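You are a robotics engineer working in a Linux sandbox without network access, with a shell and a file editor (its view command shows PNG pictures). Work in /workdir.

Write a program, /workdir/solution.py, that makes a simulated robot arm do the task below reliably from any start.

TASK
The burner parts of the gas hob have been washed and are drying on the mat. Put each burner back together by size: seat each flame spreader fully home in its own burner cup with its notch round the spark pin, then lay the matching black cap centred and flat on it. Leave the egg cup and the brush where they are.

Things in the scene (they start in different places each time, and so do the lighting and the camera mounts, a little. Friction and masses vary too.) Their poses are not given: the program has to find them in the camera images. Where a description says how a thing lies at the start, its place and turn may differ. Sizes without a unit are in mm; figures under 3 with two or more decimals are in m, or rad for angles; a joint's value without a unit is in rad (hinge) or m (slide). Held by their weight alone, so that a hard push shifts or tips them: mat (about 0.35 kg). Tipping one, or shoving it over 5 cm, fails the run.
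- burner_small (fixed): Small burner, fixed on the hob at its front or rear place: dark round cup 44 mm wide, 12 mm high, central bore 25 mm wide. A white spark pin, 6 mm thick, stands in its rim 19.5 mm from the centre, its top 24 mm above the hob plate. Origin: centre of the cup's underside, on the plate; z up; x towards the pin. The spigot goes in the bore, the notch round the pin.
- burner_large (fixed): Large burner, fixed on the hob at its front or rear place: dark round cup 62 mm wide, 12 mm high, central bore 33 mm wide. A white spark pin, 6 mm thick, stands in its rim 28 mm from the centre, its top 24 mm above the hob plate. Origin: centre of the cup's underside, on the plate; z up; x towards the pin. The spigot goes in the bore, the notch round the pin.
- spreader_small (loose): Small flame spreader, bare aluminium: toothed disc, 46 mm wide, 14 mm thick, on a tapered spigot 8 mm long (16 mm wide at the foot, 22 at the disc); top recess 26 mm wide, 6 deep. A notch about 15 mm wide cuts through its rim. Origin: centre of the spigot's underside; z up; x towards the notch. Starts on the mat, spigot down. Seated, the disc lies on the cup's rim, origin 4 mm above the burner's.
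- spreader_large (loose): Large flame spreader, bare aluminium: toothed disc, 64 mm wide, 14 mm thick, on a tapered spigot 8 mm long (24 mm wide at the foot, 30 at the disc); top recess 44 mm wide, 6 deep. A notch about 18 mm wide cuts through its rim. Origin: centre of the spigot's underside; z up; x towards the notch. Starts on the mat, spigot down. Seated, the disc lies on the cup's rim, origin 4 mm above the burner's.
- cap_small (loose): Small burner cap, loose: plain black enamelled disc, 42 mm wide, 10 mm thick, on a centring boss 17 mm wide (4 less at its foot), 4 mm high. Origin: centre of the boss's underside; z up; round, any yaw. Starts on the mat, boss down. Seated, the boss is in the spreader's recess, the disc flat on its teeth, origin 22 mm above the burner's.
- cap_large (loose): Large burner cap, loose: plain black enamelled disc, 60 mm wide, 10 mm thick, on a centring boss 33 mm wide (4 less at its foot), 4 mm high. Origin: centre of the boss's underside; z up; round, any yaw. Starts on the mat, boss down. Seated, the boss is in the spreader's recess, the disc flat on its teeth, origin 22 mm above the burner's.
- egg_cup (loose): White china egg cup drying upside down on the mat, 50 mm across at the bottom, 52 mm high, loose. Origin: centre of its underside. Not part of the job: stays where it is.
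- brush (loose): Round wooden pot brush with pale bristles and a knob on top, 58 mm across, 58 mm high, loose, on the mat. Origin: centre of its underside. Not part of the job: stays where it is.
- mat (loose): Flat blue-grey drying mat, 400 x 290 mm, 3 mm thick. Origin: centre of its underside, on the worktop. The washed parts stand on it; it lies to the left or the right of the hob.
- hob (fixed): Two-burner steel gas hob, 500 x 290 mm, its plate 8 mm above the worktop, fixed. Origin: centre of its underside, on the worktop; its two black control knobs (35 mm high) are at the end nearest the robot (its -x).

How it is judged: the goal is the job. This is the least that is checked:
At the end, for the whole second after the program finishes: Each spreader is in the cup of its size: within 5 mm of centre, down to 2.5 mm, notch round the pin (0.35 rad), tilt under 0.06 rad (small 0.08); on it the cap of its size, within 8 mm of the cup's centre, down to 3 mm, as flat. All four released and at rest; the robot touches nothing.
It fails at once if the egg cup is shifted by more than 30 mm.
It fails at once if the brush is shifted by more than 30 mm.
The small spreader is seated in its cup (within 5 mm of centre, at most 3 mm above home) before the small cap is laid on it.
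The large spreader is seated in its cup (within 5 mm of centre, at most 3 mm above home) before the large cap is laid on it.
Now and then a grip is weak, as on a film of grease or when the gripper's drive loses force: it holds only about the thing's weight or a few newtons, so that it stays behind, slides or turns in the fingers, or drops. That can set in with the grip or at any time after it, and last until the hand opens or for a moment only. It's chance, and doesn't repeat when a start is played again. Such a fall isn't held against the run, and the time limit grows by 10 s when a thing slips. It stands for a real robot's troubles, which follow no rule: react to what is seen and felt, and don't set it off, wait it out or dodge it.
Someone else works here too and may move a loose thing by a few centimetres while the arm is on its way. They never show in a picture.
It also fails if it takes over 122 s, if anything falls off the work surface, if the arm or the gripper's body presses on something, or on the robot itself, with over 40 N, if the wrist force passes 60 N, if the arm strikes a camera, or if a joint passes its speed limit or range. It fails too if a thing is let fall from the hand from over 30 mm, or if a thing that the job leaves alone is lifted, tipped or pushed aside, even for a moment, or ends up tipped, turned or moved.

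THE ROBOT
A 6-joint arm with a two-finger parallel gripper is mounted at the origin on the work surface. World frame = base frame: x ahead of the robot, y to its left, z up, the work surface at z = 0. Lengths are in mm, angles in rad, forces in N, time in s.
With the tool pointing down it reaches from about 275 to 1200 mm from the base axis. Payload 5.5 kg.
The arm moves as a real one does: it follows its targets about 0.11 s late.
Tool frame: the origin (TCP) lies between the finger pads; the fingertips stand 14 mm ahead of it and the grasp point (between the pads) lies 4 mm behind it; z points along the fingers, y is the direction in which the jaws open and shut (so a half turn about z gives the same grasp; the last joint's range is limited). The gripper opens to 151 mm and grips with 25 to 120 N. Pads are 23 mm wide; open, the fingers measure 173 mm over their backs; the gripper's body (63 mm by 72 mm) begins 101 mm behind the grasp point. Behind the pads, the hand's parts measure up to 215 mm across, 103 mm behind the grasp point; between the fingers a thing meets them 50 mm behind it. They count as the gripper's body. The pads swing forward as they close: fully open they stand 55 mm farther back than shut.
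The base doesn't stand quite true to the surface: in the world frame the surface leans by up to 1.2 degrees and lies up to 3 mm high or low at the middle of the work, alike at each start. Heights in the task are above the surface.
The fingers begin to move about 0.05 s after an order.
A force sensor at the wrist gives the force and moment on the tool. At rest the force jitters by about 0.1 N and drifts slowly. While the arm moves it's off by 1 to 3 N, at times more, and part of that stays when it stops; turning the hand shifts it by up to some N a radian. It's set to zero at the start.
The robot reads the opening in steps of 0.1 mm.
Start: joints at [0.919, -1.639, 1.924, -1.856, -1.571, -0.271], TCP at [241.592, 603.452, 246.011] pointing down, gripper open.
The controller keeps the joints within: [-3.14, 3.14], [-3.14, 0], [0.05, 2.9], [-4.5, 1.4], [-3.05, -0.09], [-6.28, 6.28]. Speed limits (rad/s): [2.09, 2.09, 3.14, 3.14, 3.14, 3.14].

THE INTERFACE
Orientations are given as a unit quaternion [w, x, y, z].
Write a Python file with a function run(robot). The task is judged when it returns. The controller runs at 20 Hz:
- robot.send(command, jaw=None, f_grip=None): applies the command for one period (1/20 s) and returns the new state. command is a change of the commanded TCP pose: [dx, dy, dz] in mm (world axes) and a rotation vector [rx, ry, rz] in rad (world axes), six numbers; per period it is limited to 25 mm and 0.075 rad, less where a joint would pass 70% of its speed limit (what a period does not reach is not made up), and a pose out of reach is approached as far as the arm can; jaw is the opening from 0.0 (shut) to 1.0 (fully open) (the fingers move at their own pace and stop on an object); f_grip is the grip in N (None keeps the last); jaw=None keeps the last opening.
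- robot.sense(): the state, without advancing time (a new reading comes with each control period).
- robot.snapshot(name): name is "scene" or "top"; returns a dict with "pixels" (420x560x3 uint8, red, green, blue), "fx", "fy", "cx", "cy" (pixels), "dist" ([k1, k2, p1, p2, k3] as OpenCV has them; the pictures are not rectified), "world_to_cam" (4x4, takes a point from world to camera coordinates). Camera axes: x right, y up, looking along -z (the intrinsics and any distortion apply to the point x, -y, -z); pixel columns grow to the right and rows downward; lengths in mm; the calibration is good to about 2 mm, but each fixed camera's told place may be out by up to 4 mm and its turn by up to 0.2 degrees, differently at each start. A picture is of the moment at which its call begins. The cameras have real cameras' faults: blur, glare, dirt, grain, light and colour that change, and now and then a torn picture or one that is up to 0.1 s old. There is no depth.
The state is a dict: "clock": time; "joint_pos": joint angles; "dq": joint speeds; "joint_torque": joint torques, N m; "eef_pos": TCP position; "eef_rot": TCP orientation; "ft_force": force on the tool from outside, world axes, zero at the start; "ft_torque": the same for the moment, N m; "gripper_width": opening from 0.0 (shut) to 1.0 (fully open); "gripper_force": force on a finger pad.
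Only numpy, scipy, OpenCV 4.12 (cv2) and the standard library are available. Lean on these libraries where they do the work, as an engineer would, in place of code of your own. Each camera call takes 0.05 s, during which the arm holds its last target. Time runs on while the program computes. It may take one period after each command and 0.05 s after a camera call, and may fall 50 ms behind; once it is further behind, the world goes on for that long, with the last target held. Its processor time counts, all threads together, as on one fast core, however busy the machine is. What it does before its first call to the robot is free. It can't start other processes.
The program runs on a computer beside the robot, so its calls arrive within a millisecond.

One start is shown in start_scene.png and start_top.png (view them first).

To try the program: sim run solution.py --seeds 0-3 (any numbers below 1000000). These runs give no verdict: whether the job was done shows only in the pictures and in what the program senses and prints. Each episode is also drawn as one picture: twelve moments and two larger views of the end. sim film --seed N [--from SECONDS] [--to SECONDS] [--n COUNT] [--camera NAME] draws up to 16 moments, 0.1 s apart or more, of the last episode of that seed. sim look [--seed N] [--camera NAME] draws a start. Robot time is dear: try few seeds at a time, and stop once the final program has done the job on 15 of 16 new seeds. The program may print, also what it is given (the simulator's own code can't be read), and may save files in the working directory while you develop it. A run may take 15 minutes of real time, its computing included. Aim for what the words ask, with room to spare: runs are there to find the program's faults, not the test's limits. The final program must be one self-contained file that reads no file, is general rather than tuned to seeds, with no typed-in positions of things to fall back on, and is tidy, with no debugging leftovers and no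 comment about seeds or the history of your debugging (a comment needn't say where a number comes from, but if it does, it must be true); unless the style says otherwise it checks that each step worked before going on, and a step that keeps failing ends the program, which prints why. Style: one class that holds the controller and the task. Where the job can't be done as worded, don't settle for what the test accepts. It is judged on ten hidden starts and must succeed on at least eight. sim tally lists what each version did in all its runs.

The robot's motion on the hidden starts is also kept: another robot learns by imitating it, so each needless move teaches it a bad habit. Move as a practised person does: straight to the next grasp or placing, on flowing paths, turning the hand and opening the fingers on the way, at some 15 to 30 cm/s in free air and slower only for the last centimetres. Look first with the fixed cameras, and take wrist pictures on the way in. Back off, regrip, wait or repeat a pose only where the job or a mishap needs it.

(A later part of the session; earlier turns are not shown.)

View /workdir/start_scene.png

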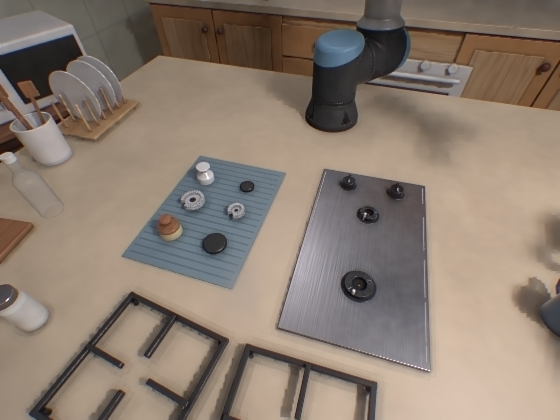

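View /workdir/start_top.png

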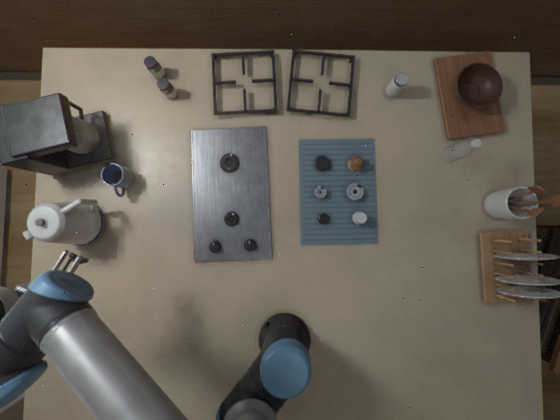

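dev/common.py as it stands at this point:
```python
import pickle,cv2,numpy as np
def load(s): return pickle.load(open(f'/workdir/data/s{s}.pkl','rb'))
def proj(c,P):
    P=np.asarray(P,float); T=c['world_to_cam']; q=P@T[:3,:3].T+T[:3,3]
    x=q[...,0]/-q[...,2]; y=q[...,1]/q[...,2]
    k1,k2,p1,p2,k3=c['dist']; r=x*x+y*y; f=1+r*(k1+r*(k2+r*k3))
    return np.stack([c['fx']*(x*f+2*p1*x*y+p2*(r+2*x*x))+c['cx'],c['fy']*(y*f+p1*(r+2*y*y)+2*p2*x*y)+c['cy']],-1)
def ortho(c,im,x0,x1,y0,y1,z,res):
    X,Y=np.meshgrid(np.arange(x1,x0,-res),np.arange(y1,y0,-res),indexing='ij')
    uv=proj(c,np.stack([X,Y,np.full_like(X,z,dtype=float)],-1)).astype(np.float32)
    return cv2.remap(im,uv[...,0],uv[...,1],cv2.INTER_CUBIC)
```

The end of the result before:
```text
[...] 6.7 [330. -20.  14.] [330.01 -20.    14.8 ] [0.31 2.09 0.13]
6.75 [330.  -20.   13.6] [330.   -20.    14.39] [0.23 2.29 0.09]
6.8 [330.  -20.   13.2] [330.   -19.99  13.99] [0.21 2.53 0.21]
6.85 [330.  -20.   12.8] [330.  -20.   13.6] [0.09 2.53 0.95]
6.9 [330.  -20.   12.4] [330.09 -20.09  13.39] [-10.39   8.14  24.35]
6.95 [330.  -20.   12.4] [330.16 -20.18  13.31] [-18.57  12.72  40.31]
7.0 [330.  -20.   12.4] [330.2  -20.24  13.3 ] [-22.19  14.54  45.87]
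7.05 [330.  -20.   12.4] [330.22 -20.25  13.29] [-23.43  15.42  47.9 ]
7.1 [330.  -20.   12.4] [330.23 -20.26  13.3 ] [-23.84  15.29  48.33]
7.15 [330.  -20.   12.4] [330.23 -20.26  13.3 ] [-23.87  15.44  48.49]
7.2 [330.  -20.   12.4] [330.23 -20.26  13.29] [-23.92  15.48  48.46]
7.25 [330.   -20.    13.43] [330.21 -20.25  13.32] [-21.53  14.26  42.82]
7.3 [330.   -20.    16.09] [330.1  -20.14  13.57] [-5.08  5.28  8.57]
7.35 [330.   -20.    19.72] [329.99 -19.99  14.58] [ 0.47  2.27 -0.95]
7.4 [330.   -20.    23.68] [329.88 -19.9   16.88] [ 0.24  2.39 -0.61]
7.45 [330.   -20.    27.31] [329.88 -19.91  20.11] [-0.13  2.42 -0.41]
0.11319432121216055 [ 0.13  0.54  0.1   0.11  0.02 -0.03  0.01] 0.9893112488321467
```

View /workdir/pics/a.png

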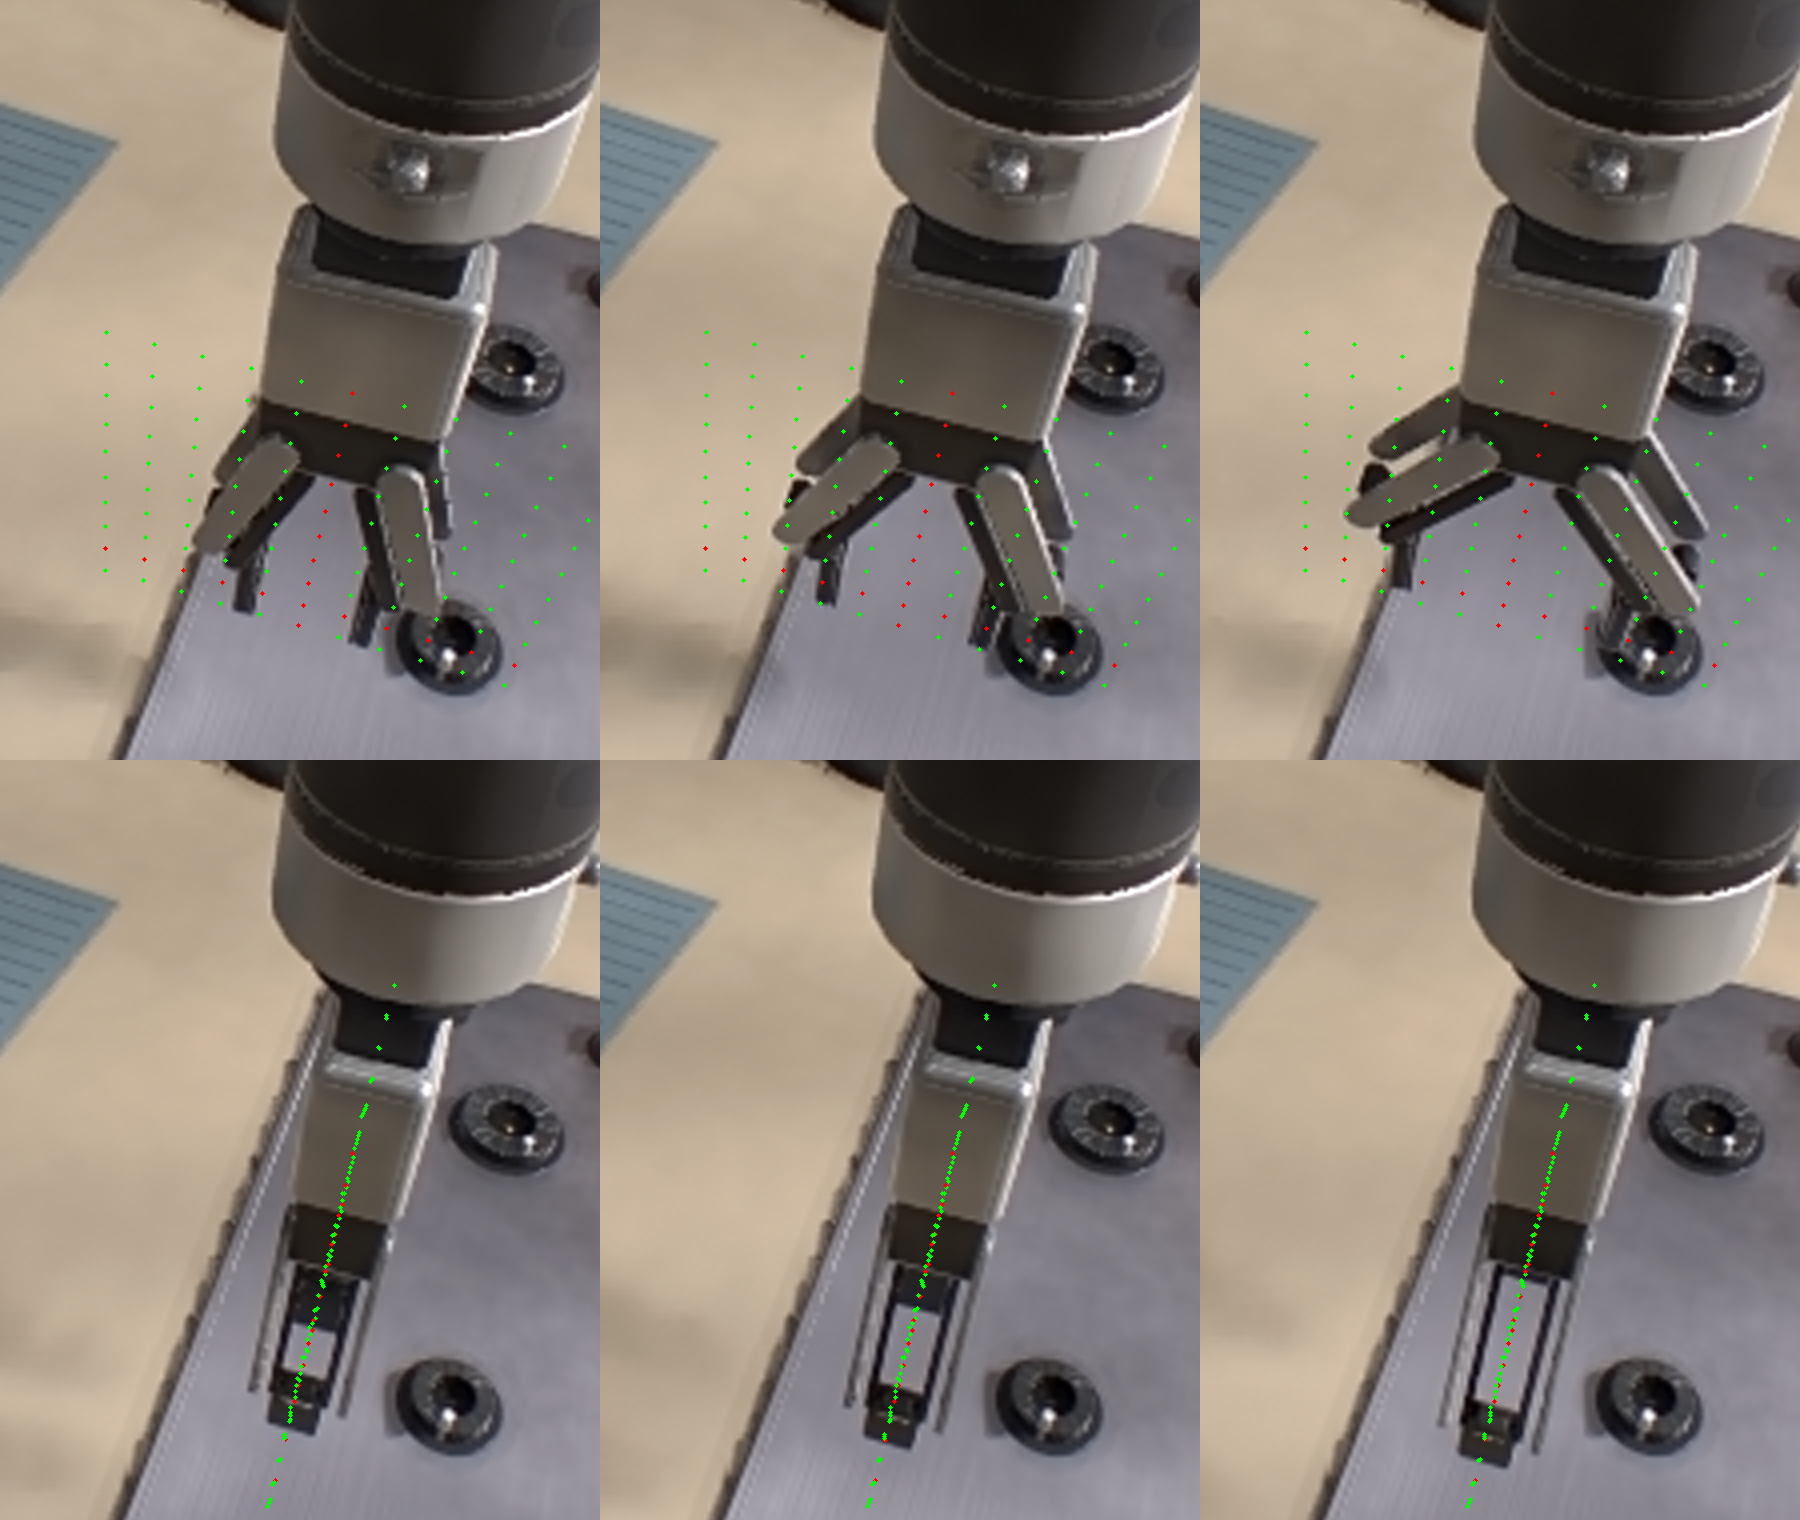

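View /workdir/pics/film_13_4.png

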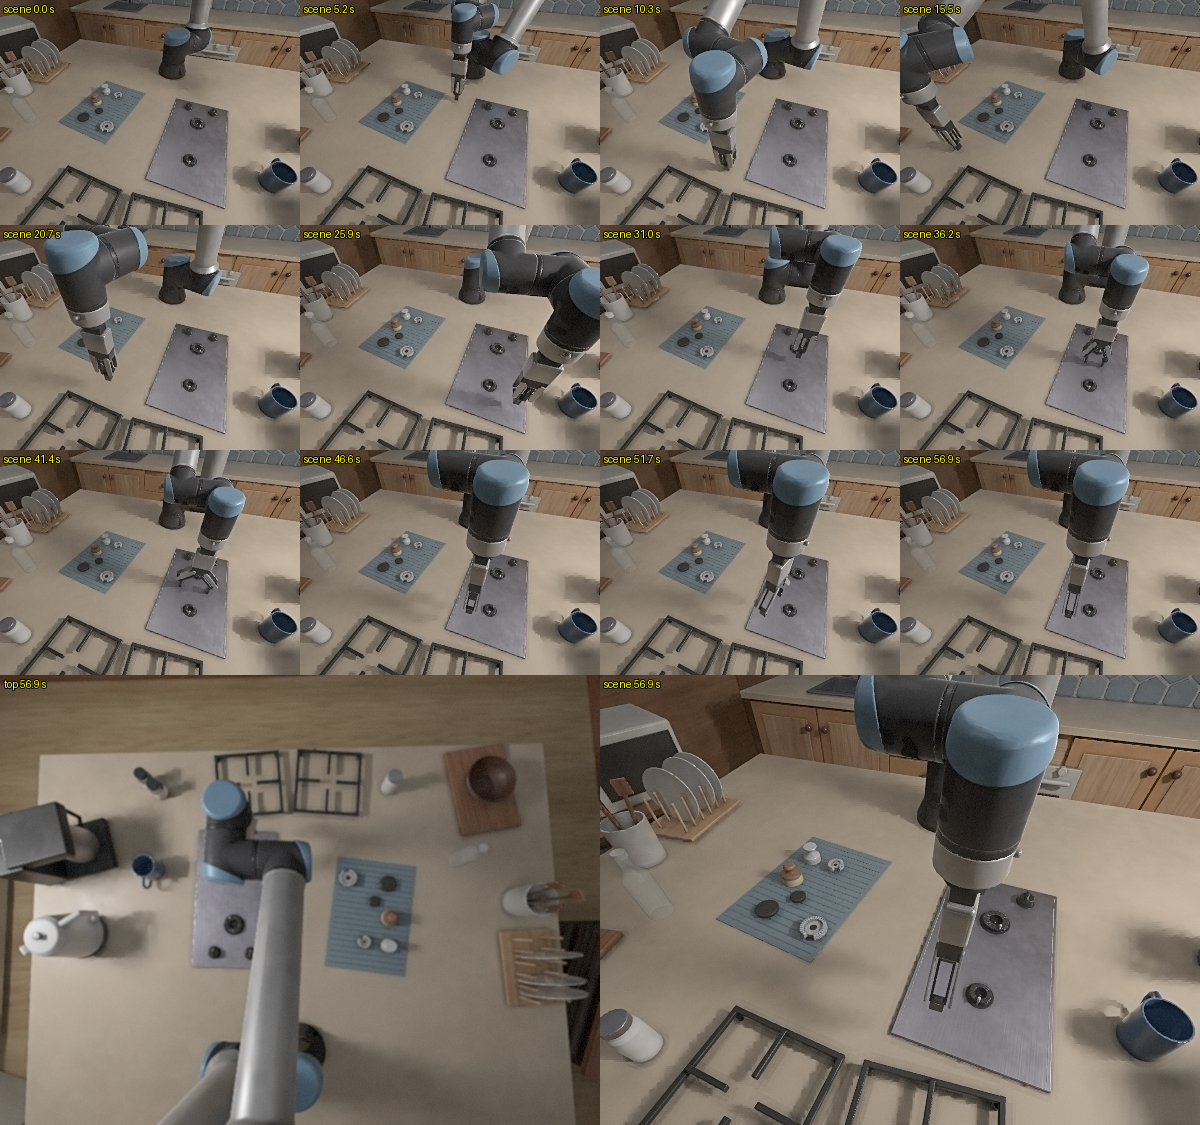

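```bash
cd /workdir; cat > dev/p1.py <<'E'
import sys,time; sys.path.insert(0,'dev')
from common import *
from types import SimpleNamespace as NS
from scipy.spatial.transform import Rotation as Ro
from scipy.optimize import least_squares
cv2.setNumThreads(1)
P=np.array([[330,-20,13.45],[760,-20,15.35],[770,-330,10.7],[740,300,20.25],[420,310,18.83],[540,210,17.8]])
co=np.linalg.lstsq(np.c_[P[:,:2],np.ones(6)],P[:,2]-14,rcond=None)[0]
if __name__=='__main__': print(co,np.c_[P[:,:2],np.ones(6)]@co-P[:,2]+14)
LEAN=Ro.from_rotvec([co[1],-co[0],0]); S=np.eye(4); S[:3,:3]=LEAN.as_matrix(); S[2,3]=co[2]
def view(shots):
    c=shots[0]; T=np.diag([1,-1,-1,1.])@c['world_to_cam']@S
    im=np.median([s['pixels'] for s in shots],0).astype(np.float32)
    return NS(im=im,R=T[:3,:3],t=T[:3,3],eye=-T[:3,:3].T@T[:3,3],K=np.array([[c['fx'],0,c['cx']],[0,c['fy'],c['cy']],[0,0,1]]),dist=c['dist'],c=dict(c,world_to_cam=c['world_to_cam']@S))
def plan(v,lo,hi,z,res):
    X,Y=np.meshgrid(np.arange(lo[0],hi[0],res),np.arange(lo[1],hi[1],res),indexing='ij')
    uv=proj(v.c,np.stack([X,Y,np.full_like(X,z,dtype=float)],-1)).astype(np.float32)
    return cv2.remap(v.im,uv,None,cv2.INTER_LINEAR,borderMode=cv2.BORDER_REPLICATE)
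if __name__=='__main__':
    t=[]
    for s in range(12):
        d=load(s); r=[]
        for n in ('scene','top'):
            v=view(d[n][:3]); L=np.log(plan(v,(150,-600),(900,600),5,4.)+8)
            f=L[...,2]-L[...,0]; f-=np.percentile(f,30); r.append(np.clip(f*300+60,0,255))
        t.append(np.hstack(r))
    cv2.imwrite('pics/a.png',np.vstack([np.hstack(t[i*3:i*3+3]) for i in range(4)]))
E
python3 dev/p1.py
```

View /workdir/pics/a.png

```text
[ 0.00461401  0.01525874 -1.81871967] [-0.05127028  0.03275517 -0.00131403 -0.07672836  0.01937498  0.07718253]
[ WARN:0@1.348] global loadsave.cpp:1063 imwrite_ Unsupported depth image for selected encoder is fallbacked to CV_8U.
```

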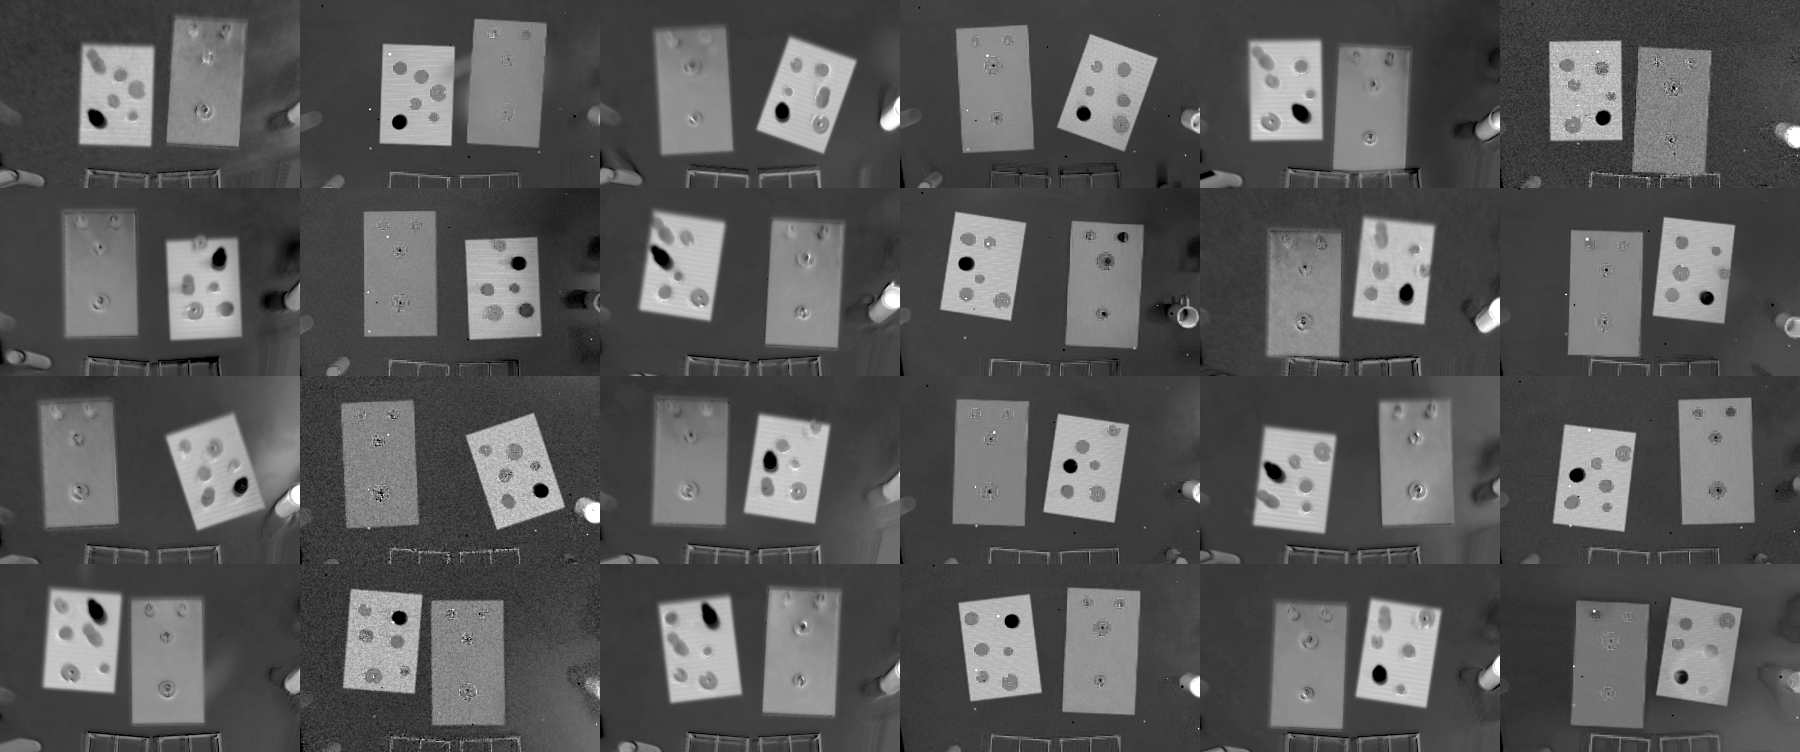

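```bash
cd /workdir; cat > dev/p2.py <<'E'
from p1 import *
from scipy.special import expit
D=dict(hole_s=5.,hole_l=8.,nw_s=7.5,nw_l=9.,nk=0.3,nx_s=13.,nx_l=22.,sk=6.,skh=4.,cham=1.,tooth=0.,pinr=3.)
def shape(kind):
    # rows: z, outer, inner, x offset, paint, notched
    big=kind.endswith('large'); k='l' if big else 's'; L=[]; notch=None
    if kind.startswith('spreader'):
        R,r=(32,22) if big else (23,13)
        L=[(22-D['tooth'],R,r,0,0,1)]+[(z,R,r,0,1,1) for z in (20,18,16.1)]+[(16,D['hole_'+k],-9,0,3,0),(16,r+1,-9,0,2,1)]+[(z,R,-9,0,4,1) for z in (16,13.3,10.7,8)]
        notch=(D['nw_'+k],D['nk'],28 if big else 19.5,D['nx_'+k]); paint=[(.5,-.3),(.1,-.3),(.5,-.3),(-.8,-.3),(0,-.3)]
    elif kind.startswith('cap'):
        R=30 if big else 21
        L=[(14,R-D['cham'],-9,0,0,0)]+[(z,R,-9,0,1,0) for z in (14-D['cham'],10,7,4)]; paint=[(-.8,-.3),(-1.1,-.3)]
    elif kind.startswith('burner'):
        R,r,px=(31,16.5,28) if big else (22,12.5,19.5)
        L=[(z,D['pinr'],-9,px,0,0) for z in (24,22,20,18,16,14,12.1)]+[(12,R,r,0,1,0),(12,r+1,-9,0,2,0)]+[(z,R,-9,0,3,0) for z in (9,6)]+[(D['skh'],R+D['sk'],-9,0,3,0),(0,R+D['sk'],-9,0,3,0)]
        paint=[(.3,0),(-.9,0),(-1.5,0),(-1.1,0)]
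    elif kind=='knob':
        L=[(z,r,-9,0,0,0) for z,r in ((26,17),(20,17),(14,18),(8,18),(4,23),(0,23))]; paint=[(-1,0)]
    elif kind=='egg_cup':
        L=[(52,20,-9,0,0,0)]+[(z,r,-9,0,1,0) for z,r in ((48,19),(42,12),(34,15),(27,20),(20,23),(13,24.5),(6,25),(0,25))]; paint=[(.6,-.3),(.4,-.3)]
    elif kind=='brush':
        L=[(z,r,-9,0,0,0) for z,r in ((58,11),(52,14),(45,11),(36,22),(30,27),(24,27))]+[(z,r,-9,0,1,0) for z,r in ((18,26),(12,27),(6,28),(0,29))]; paint=[(0,-1),(.2,-.7)]
    return NS(L=np.array(L,np.float32),notch=notch,paint=np.array(paint,np.float32),top=L[0][0] if not kind.startswith('burner') else 12,R=max(l[1] for l in L))
def render(m,p,Rm,eye,rays,soft):
    o=((eye-p)@Rm).astype(np.float32); d=rays@Rm.astype(np.float32)
    z,ro,ri,cx,lab,nt=m.L.T[:,:,None]
    k=(z-o[2])/d[:,2]; x=o[0]+k*d[:,0]-cx; y=o[1]+k*d[:,1]; r=np.sqrt(x*x+y*y)
    sd=np.minimum(ro-r,r-ri)
    if m.notch:
        w,kk,x0,xin=m.notch
        sd=np.minimum(sd,np.maximum(np.abs(y)-w-kk*(x-x0),xin-r)+np.where(x<0,50,0).astype(np.float32)+50*(1-nt))
    c=np.maximum.accumulate(expit(sd/np.float32(soft)),0); c[1:]-=c[:-1].copy()
    return c.T@(lab==np.arange(len(m.paint))).astype(np.float32)
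def feat(im):
    L=np.log(im+8); return np.dstack([L.mean(2),L[...,2]-L[...,0]])
def rects(vs):
    lo,hi,res=np.array([100,-650]),np.array([950,650]),5.
    f=sum(feat(plan(v,lo,hi,5,res))[...,1] for v in vs)/len(vs); f-=np.percentile(f,30)
    out=[]
    for size,lev in (((400,290),.62),((500,290),.36)):
        g=np.exp(-((f-lev*np.percentile(f,95)/.62)/.15)**2).astype(np.float32)
        _,lb,st,_=cv2.connectedComponentsWithStats(cv2.morphologyEx((g>.4).astype(np.uint8),cv2.MORPH_OPEN,np.ones((3,3))))
        pts=np.argwhere(lb==1+np.argmax(st[1:,4]))*res+lo
        out.append(cv2.minAreaRect(pts.astype(np.float32)))
    return out
def search(v,m,c,half,z,res=2.5):
    n=int((m.R+10)/res); g=np.arange(-n,n+1)*res; X,Y=np.meshgrid(g,g,indexing='ij')
    zz=z+m.top*(1 if m.top<25 else .5)
    rays=(np.stack([X+c[0],Y+c[1],X*0+zz],-1).reshape(-1,3)-v.eye).astype(np.float32)
    T=(render(NS(**dict(vars(m),notch=None)),np.r_[c,z],np.eye(3),v.eye,rays,1.)@m.paint).reshape(2*n+1,2*n+1,2)
    k=int(half/res); I=feat(plan(v,c-(k+n)*res,c+(k+n+.5)*res,zz,res))
    return cv2.matchTemplate(I,T,cv2.TM_CCOEFF_NORMED),c-k*res,res
def patch(v,m,p):
    c=p+[0,0,m.top*.7]; uv=proj(v.c,c); mm=np.linalg.norm(c-v.eye)/v.K[0,0]; n=int((m.R+m.top*.6+12)/mm*1.3)
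    u=np.mgrid[-n:n+1,-n:n+1].reshape(2,-1).T+np.round(uv).astype(int)
    rays=np.c_[cv2.undistortPoints(u[:,None].astype(float),v.K,v.dist)[:,0],np.ones(len(u))]@v.R; rays=rays.astype(np.float32)
    mm=((c-v.eye)@v.R[2])/v.K[0,0]
    near=render(NS(**dict(vars(m),notch=None)),p,np.eye(3),v.eye,rays,2.).sum(1)>expit(-(4+mm)/2)
    u=u[near]; rays=rays[near]; w=(u-uv)/(m.R/mm); a=np.arctan2(w[:,1],w[:,0])
    return NS(u=u,rays=rays,I=np.sqrt(v.im[u[:,1],u[:,0]]),w=w,soft=mm*.33,bg=np.stack([a*0+1]+[f(k*a) for k in (1,2) for f in (np.sin,np.cos)],1),eye=v.eye)
def resid(m,P,p,yaw,full=False):
    s=render(m,p,Ro.from_rotvec([0,0,yaw]).as_matrix(),P.eye,P.rays,P.soft); b=1-s.sum(1,keepdims=True)
    B=np.c_[s,s[:,-1:]*P.w,s[:,1:2]*P.w,b*P.bg]
    f=B@np.linalg.solve(B.T@B+1e-3*np.eye(B.shape[1]),B.T@P.I)
    return f if full else (P.I-f).ravel()
def fit(v,m,p,yaw=None):
    for it in range(2):
        P=patch(v,m,p)
        if yaw is None or it==0:
            ys=np.arange(24)*np.pi/12; yaw=ys[np.argmin([np.sum(resid(m,P,p,y)**2) for y in ys])]
        r=least_squares(lambda q:resid(m,P,p+[q[0]-10,q[1]-10,0],yaw+(q[2]-10)/20),[10.,10,10],diff_step=.01,max_nfev=8,xtol=3e-3,method='trf')
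        p=p+[r.x[0]-10,r.x[1]-10,0]; yaw+=(r.x[2]-10)/20
    return p,yaw,1-2*r.cost/np.sum((P.I-P.I.mean(0))**2),P
KINDS=['spreader_small','spreader_large','cap_small','cap_large','burner_small','burner_large','egg_cup','brush']
if __name__=='__main__':
    np.set_printoptions(precision=2,suppress=True,linewidth=200); out={}; rows=[]
    for s in range(12):
        d=load(s); vs=[view(d[n][:3]) for n in ('scene','top')]
        mat,hob=rects(vs); print(s,np.round(np.hstack(mat),0),np.round(np.hstack(hob),0)); row=[]
        for kind in KINDS:
            m=shape(kind); b=kind.startswith('burner'); c=np.array((hob if b else mat)[0]); z=8 if b else 3
            maps=[search(v,m,c,190 if not b else 140,z) for v in vs]
            sc=sum(cv2.dilate(x[0],np.ones((3,3))) for x in maps)/2; _,lo,res=maps[0]
            xy=lo+res*np.stack(np.indices(sc.shape),-1)
            sc[np.abs(xy[...,1]-c[1])>(30 if b else 170)]=0
            i=np.unravel_index(sc.argmax(),sc.shape); p=np.r_[xy[i],z]; best=sc[i]
            sc[np.linalg.norm(xy-xy[i],axis=-1)<30]=0
            t=time.time(); R=[fit(v,m,p) for v in vs]; out[s,kind]=[r[:3] for r in R]
            print('  %-15s %.2f next %.2f'%(kind,best,sc.max()),R[0][0][:2],R[1][0][:2]-R[0][0][:2],'yaw',np.array([R[0][1],R[1][1]-R[0][1]]),'R2',np.array([R[0][2],R[1][2]]),'%.0fms'%((time.time()-t)*500))
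            for v,(pp,y,_,P) in list(zip(vs,R))[:1]:
                u=P.u-P.u.min(0); a=np.zeros((2,44,44,3)); ok=(u<44).all(1); a[0,u[ok,1],u[ok,0]]=P.I[ok]**2; a[1,u[ok,1],u[ok,0]]=resid(m,P,pp,y,True)[ok]**2
                row.append(np.hstack(a))
        rows.append(np.hstack(row))
    pickle.dump(out,open('data/fits.pkl','wb'))
    cv2.imwrite('pics/a.png',cv2.resize(np.clip(np.vstack(rows)[...,::-1],0,255).astype(np.uint8),None,fx=3,fy=3,interpolation=cv2.INTER_NEAREST))
E
OMP_NUM_THREADS=1 python3 dev/p2.py
```

View /workdir/pics/a.png

```text
0 [ 529. -134.  285.  395.   88.] [480. 224. 298. 502.  87.]
  spreader_small  0.67 next 0.59 [ 561.36 -140.74] [0.49 3.62] yaw [ 4.87 -0.06] R2 [0.79 0.87] 17ms
  spreader_large  0.75 next 0.40 [517.49 -48.72] [1.04 2.34] yaw [1.51 0.14] R2 [0.82 0.9 ] 17ms
  cap_small       0.87 next 0.64 [616.72 -68.01] [2.05 1.32] yaw [  16.89 -127.26] R2 [0.78 0.89] 13ms
  cap_large       0.91 next 0.71 [ 455.28 -118.58] [1.83 0.9 ] yaw [ 102.11 -101.13] R2 [0.76 0.87] 15ms
  burner_small    0.80 next 0.65 [382.58 229.18] [3.34 1.4 ] yaw [0.31 0.04] R2 [0.76 0.96] 15ms
  burner_large    0.87 next 0.68 [594.31 216.8 ] [1.38 0.51] yaw [0.33 0.04] R2 [0.84 0.91] 19ms
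  egg_cup         0.86 next 0.48 [ 420.58 -201.94] [0.43 3.54] yaw [-0.49 -1.02] R2 [0.78 0.96] 17ms
  brush           0.83 next 0.43 [ 636.26 -204.72] [-1.72  2.04] yaw [-62.9   52.08] R2 [0.65 0.8 ] 24ms
1 [522. 226. 284. 392.  70.] [ 506. -223.  505.  292.    3.]
  spreader_small  0.67 next 0.56 [422.17 180.37] [-5.46  2.54] yaw [ 4.04 -0.1 ] R2 [0.81 0.83] 18ms
  spreader_large  0.59 next 0.41 [653.22 276.05] [-6.38  3.2 ] yaw [3.23 0.02] R2 [0.74 0.91] 26ms
  cap_small       0.88 next 0.60 [519.72 152.1 ] [-8.08  2.33] yaw [-5.63 75.44] R2 [0.86 0.87] 15ms
  cap_large       0.87 next 0.67 [434.84 288.28] [-10.08   5.24] yaw [ 19.06 -19.06] R2 [0.88 0.89] 18ms
  burner_small    0.90 next 0.68 [ 626.12 -218.92] [-6.83  3.64] yaw [ 6.17 -6.35] R2 [0.9  0.95] 15ms
  burner_large    0.88 next 0.75 [ 417.44 -230.11] [-6.88  3.18] yaw [ 5.97 -0.04] R2 [0.94 0.93] 17ms
  egg_cup         0.81 next 0.38 [554.73 282.72] [-5.83  3.84] yaw [ 64.08 -16.79] R2 [0.83 0.96] 22ms
  brush           0.79 next 0.33 [607.07 127.77] [-14.59  -0.43] yaw [92.23 11.69] R2 [0.78 0.62] 25ms
2 [ 510. -258.  285.  390.   90.] [598.  85. 293. 516.  87.]
  spreader_small  0.72 next 0.56 [ 483.6 -300.5] [3.68 0.68] yaw [ 5.6  -2.86] R2 [0.79 0.87] 16ms
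  spreader_large  0.77 next 0.38 [ 641.57 -305.76] [4.28 0.  ] yaw [ 3.61 -0.04] R2 [0.85 0.88] 19ms
  cap_small       0.88 next 0.63 [ 530.   -156.37] [ 5.18 -2.54] yaw [41.58 57.6 ] R2 [0.83 0.87] 15ms
  cap_large       0.91 next 0.70 [ 419.42 -194.05] [ 2.69 -2.18] yaw [ 7.05 -6.95] R2 [0.84 0.85] 16ms
  burner_small    0.90 next 0.61 [702.43  80.3 ] [4.07 0.26] yaw [-0.12  0.  ] R2 [0.86 0.89] 18ms
  burner_large    0.85 next 0.72 [492.1   90.63] [ 5.03 -0.16] yaw [0.43 0.01] R2 [0.79 0.87] 19ms
  egg_cup         0.85 next 0.50 [ 406.06 -328.34] [3.69 0.25] yaw [-16.1   32.73] R2 [0.86 0.95] 18ms
  brush           0.85 next 0.37 [ 612.6  -188.24] [4.8  0.05] yaw [-4.33 29.63] R2 [0.7  0.71] 23ms
3 [551. 212. 394. 285.   2.] [ 492. -201.  507.  294.    1.]
  spreader_small  0.52 next 0.41 [553.92 149.37] [-1.07  0.82] yaw [ 4.61 -0.71] R2 [0.72 0.89] 20ms
  spreader_large  0.62 next 0.34 [646.43 176.84] [-0.52 -2.4 ] yaw [ 4.45 -0.08] R2 [0.75 0.91] 23ms
  cap_small       0.89 next 0.60 [549.52 258.06] [-0.32 -1.86] yaw [ 31.44 -52.73] R2 [0.82 0.9 ] 16ms
  cap_large       0.88 next 0.73 [640.95 296.67] [-5.66  3.68] yaw [109.12  12.38] R2 [0.7  0.84] 24ms
  burner_small    0.88 next 0.67 [ 398.01 -198.61] [-1.34 -2.61] yaw [-0.07 -0.02] R2 [0.82 0.96] 12ms
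  burner_large    0.90 next 0.70 [ 607.74 -196.31] [-0.41 -3.01] yaw [-0.22 -0.  ] R2 [0.87 0.92] 20ms
  egg_cup         0.67 next 0.42 [554.5  148.85] [-1.74 -1.22] yaw [  4.2  -10.83] R2 [0.85 0.96] 19ms
  brush           0.62 next 0.40 [455.58 265.06] [-6.9  -8.75] yaw [-84.6   43.22] R2 [0.54 0.63] 28ms
4 [ 461. -270.  285.  395.   81.] [534. 216. 293. 501.  87.]
  spreader_small  0.67 next 0.58 [ 364.24 -243.13] [5.15 4.76] yaw [ 0.63 -0.05] R2 [0.78 0.83] 17ms
  spreader_large  0.68 next 0.33 [ 596.05 -193.27] [1.48 2.2 ] yaw [0.22 3.7 ] R2 [0.79 0.69] 23ms
  cap_small       0.89 next 0.64 [ 507.96 -286.31] [2.92 2.29] yaw [-1.9  -1.56] R2 [0.86 0.92] 14ms
  cap_large       0.89 next 0.62 [ 572.23 -338.24] [0.95 2.19] yaw [18.1  10.13] R2 [0.84 0.81] 16ms
  burner_small    0.90 next 0.63 [647.95 211.4 ] [ 2.05 -0.73] yaw [-0.12  0.02] R2 [0.87 0.95] 22ms
  burner_large    0.84 next 0.71 [436.64 221.94] [ 4.91 -0.56] yaw [ 0.45 -0.01] R2 [0.77 0.95] 23ms
  egg_cup         0.84 next 0.48 [ 348.18 -330.13] [5.11 5.84] yaw [ 49.55 -35.69] R2 [0.84 0.94] 20ms
  brush           0.84 next 0.34 [ 444.78 -340.51] [6.05 5.83] yaw [-12.69  20.93] R2 [0.68 0.77] 24ms
5 [478. 174. 285. 395.  84.] [ 570. -180.  291.  500.   89.]
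  spreader_small  0.56 next 0.44 [369.19 123.66] [-0.41  0.01] yaw [4.1  0.86] R2 [0.8  0.89] 23ms
  spreader_large  0.71 next 0.42 [487.84 120.92] [0.13 0.71] yaw [2.97 0.02] R2 [0.82 0.92] 23ms
  cap_small       0.91 next 0.61 [399.58 261.2 ] [-0.06  1.36] yaw [-25.19 -67.82] R2 [0.78 0.92] 24ms
  cap_large       0.89 next 0.72 [576.29  86.23] [-0.4  -1.25] yaw [-56.37  41.05] R2 [0.71 0.89] 28ms
  burner_small    0.89 next 0.64 [ 476.35 -180.2 ] [-0.79  3.8 ] yaw [-0.09 -0.06] R2 [0.81 0.9 ] 17ms
  burner_large    0.90 next 0.71 [ 687.15 -184.83] [-2.11  2.2 ] yaw [ 6.13 -6.27] R2 [0.83 0.93] 20ms
  egg_cup         0.78 next 0.56 [364.86 121.8 ] [2.14 2.91] yaw [-7.7   0.35] R2 [0.82 0.97] 18ms
  brush           0.67 next 0.44 [585.89 220.2 ] [-6.85 -6.1 ] yaw [  24.51 -115.  ] R2 [0.55 0.64] 25ms
6 [530. 259. 395. 286.  18.] [ 502. -283.  503.  294.    2.]
  spreader_small  0.55 next 0.52 [649.53 225.89] [-1.01  5.55] yaw [ 6.16 -1.34] R2 [0.77 0.89] 25ms
  spreader_large  0.63 next 0.37 [449.39 251.59] [1.17 0.89] yaw [ 4.39 -0.04] R2 [0.87 0.87] 18ms
  cap_small       0.84 next 0.60 [505.17 339.41] [ 3.69 -1.1 ] yaw [ 4.73 32.43] R2 [0.85 0.87] 16ms
  cap_large       0.90 next 0.69 [545.73 217.44] [ 0.14 -0.06] yaw [-33.11  39.1 ] R2 [0.86 0.89] 18ms
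  burner_small    0.79 next 0.67 [ 404.57 -289.71] [-0.22  3.53] yaw [ 0.55 -0.07] R2 [0.76 0.92] 14ms
  burner_large    0.89 next 0.68 [ 614.73 -279.66] [0.09 2.86] yaw [ 0.35 -0.02] R2 [0.87 0.86] 21ms
  egg_cup         0.72 next 0.39 [644.93 226.58] [1.61 1.44] yaw [-2.99 -2.29] R2 [0.9  0.92] 23ms
  brush           0.67 next 0.38 [606.53 354.  ] [-1.06  0.24] yaw [65.71 -5.96] R2 [0.67 0.64] 40ms
7 [518. 144. 285. 395.  81.] [ 495. -240.  293.  498.   88.]
  spreader_small  0.57 next 0.44 [609.13  70.88] [-0.47 -1.08] yaw [ 4.78 -0.95] R2 [0.74 0.89] 33ms
  spreader_large  0.65 next 0.39 [617.11 188.18] [-0.71 -2.14] yaw [ 4.66 -0.05] R2 [0.82 0.91] 34ms
  cap_small       0.88 next 0.59 [505.55 178.21] [-1.42 -0.61] yaw [  16.9  -118.04] R2 [0.83 0.91] 22ms
  cap_large       0.88 next 0.70 [431.52 128.07] [-0.01 -1.25] yaw [ 45.3  -18.01] R2 [0.75 0.89] 27ms
  burner_small    0.90 next 0.67 [ 397.89 -235.02] [ 1.81 -1.4 ] yaw [-0.25  6.25] R2 [0.89 0.93] 19ms
  burner_large    0.90 next 0.72 [ 608.41 -241.9 ] [ 0.73 -0.98] yaw [ 0.47 -0.03] R2 [0.89 0.89] 30ms
  egg_cup         0.73 next 0.41 [606.84  69.  ] [ 0.66 -1.48] yaw [3.31 5.34] R2 [0.88 0.96] 32ms
  brush           0.70 next 0.36 [511.57  78.04] [-2.38  0.58] yaw [-64.51  80.88] R2 [0.53 0.59] 39ms
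8 [ 559. -224.  286.  394.   83.] [490. 265. 503. 294.   2.]
  spreader_small  0.73 next 0.53 [ 503.01 -209.34] [-5.14 -0.96] yaw [ 1.47 -0.01] R2 [0.77 0.89] 23ms
  spreader_large  0.74 next 0.37 [ 463.53 -103.77] [-5.46 -0.78] yaw [1.44 0.08] R2 [0.81 0.88] 30ms
  cap_small       0.87 next 0.66 [ 677.11 -172.45] [-3.79 -2.78] yaw [-15.06  12.38] R2 [0.83 0.86] 19ms
  cap_large       0.91 next 0.70 [ 593.58 -175.18] [-4.33 -2.85] yaw [ 12.66 -18.05] R2 [0.85 0.9 ] 24ms
  burner_small    0.86 next 0.66 [400.58 261.01] [-6.75 -0.14] yaw [-0.25  0.01] R2 [0.86 0.96] 26ms
  burner_large    0.89 next 0.70 [609.78 268.51] [-5.41 -0.23] yaw [-0.21  0.04] R2 [0.87 0.93] 34ms
  egg_cup         0.80 next 0.50 [ 654.67 -308.11] [-4.44 -0.55] yaw [12.49 -9.  ] R2 [0.87 0.9 ] 30ms
  brush           0.84 next 0.34 [ 551.17 -289.64] [-7.19 -1.76] yaw [7.63 1.24] R2 [0.69 0.78] 31ms
9 [ 457. -271.  285.  394.   85.] [540.  70. 290. 500.  90.]
  spreader_small  0.73 next 0.58 [ 331.45 -341.07] [4.11 2.53] yaw [ 5.54 -3.01] R2 [0.81 0.85] 23ms
  spreader_large  0.72 next 0.40 [ 591.55 -306.4 ] [4.17 2.18] yaw [-0.    6.19] R2 [0.81 0.81] 29ms
  cap_small       0.91 next 0.66 [ 572.37 -182.39] [4.16 0.23] yaw [ 13.86 -57.16] R2 [0.83 0.86] 22ms
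  cap_large       0.91 next 0.69 [ 431.84 -337.82] [ 3.23 -0.36] yaw [-55.25  66.1 ] R2 [0.84 0.79] 25ms
  burner_small    0.90 next 0.64 [442.84  66.86] [5.74 2.3 ] yaw [-0.14  0.01] R2 [0.81 0.91] 23ms
  burner_large    0.91 next 0.73 [653.18  69.27] [5.12 1.44] yaw [0.   0.05] R2 [0.82 0.91] 32ms
  egg_cup         0.86 next 0.54 [ 454.16 -214.13] [4.97 2.47] yaw [ 5.9  10.21] R2 [0.85 0.95] 28ms
  brush           0.81 next 0.39 [ 360.17 -205.14] [3.01 2.01] yaw [ 135.04 -127.59] R2 [0.73 0.73] 29ms
10 [ 486. -201.  393.  285.    7.] [498. 204. 294. 502.  87.]
  spreader_small  0.65 next 0.54 [ 600.89 -267.9 ] [-3.14  0.3 ] yaw [ 4.28 -0.14] R2 [0.81 0.77] 25ms
  spreader_large  0.75 next 0.35 [ 622.6  -159.54] [-3.43  0.31] yaw [ 3.75 -0.07] R2 [0.81 0.89] 20ms
  cap_small       0.90 next 0.67 [ 502.92 -168.83] [-3.72 -2.16] yaw [ 29.61 -24.41] R2 [0.84 0.89] 14ms
  cap_large       0.90 next 0.70 [ 373.81 -313.37] [-6.49 -1.68] yaw [-81.61  56.19] R2 [0.83 0.87] 17ms
  burner_small    0.90 next 0.62 [616.09 198.92] [-3.75 -0.27] yaw [0.03 0.  ] R2 [0.84 0.93] 16ms
  burner_large    0.84 next 0.73 [406.08 208.21] [-3.18 -0.95] yaw [5.89 0.03] R2 [0.8  0.93] 28ms
  egg_cup         0.84 next 0.43 [ 492.7  -271.13] [-3.83  0.08] yaw [-16.37  10.76] R2 [0.81 0.95] 30ms
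  brush           0.80 next 0.40 [ 384.11 -153.07] [-7.39 -0.5 ] yaw [  57.68 -136.79] R2 [0.56 0.66] 35ms
11 [502. 194. 284. 394.  81.] [ 552. -163.  293.  502.   87.]
  spreader_small  0.63 next 0.56 [471.39 106.71] [-3.8   3.13] yaw [3.04 0.09] R2 [0.81 0.87] 25ms
  spreader_large  0.64 next 0.38 [380.26 298.4 ] [-3.69  3.5 ] yaw [-0.03 -0.04] R2 [0.76 0.91] 27ms
  cap_small       0.85 next 0.62 [654.39 202.89] [-5.55 -0.31] yaw [  35.17 -253.14] R2 [0.8  0.83] 24ms
  cap_large       0.85 next 0.73 [501.65 234.1 ] [-3.13 -0.93] yaw [-4.41  1.7 ] R2 [0.8  0.84] 27ms
  burner_small    0.91 next 0.66 [ 670.62 -170.98] [-5.64  3.47] yaw [ 6.   -0.02] R2 [0.91 0.95] 27ms
  burner_large    0.94 next 0.76 [ 460.62 -161.65] [-4.74  4.2 ] yaw [ 6.18 -6.29] R2 [0.89 0.96] 29ms
  egg_cup         0.76 next 0.54 [391.75 135.23] [-3.56  5.06] yaw [ 3.35 -2.57] R2 [0.84 0.97] 32ms
  brush           0.70 next 0.42 [600.17 118.05] [0.11 7.73] yaw [ 104.71 -213.37] R2 [0.51 0.6 ] 46ms
```

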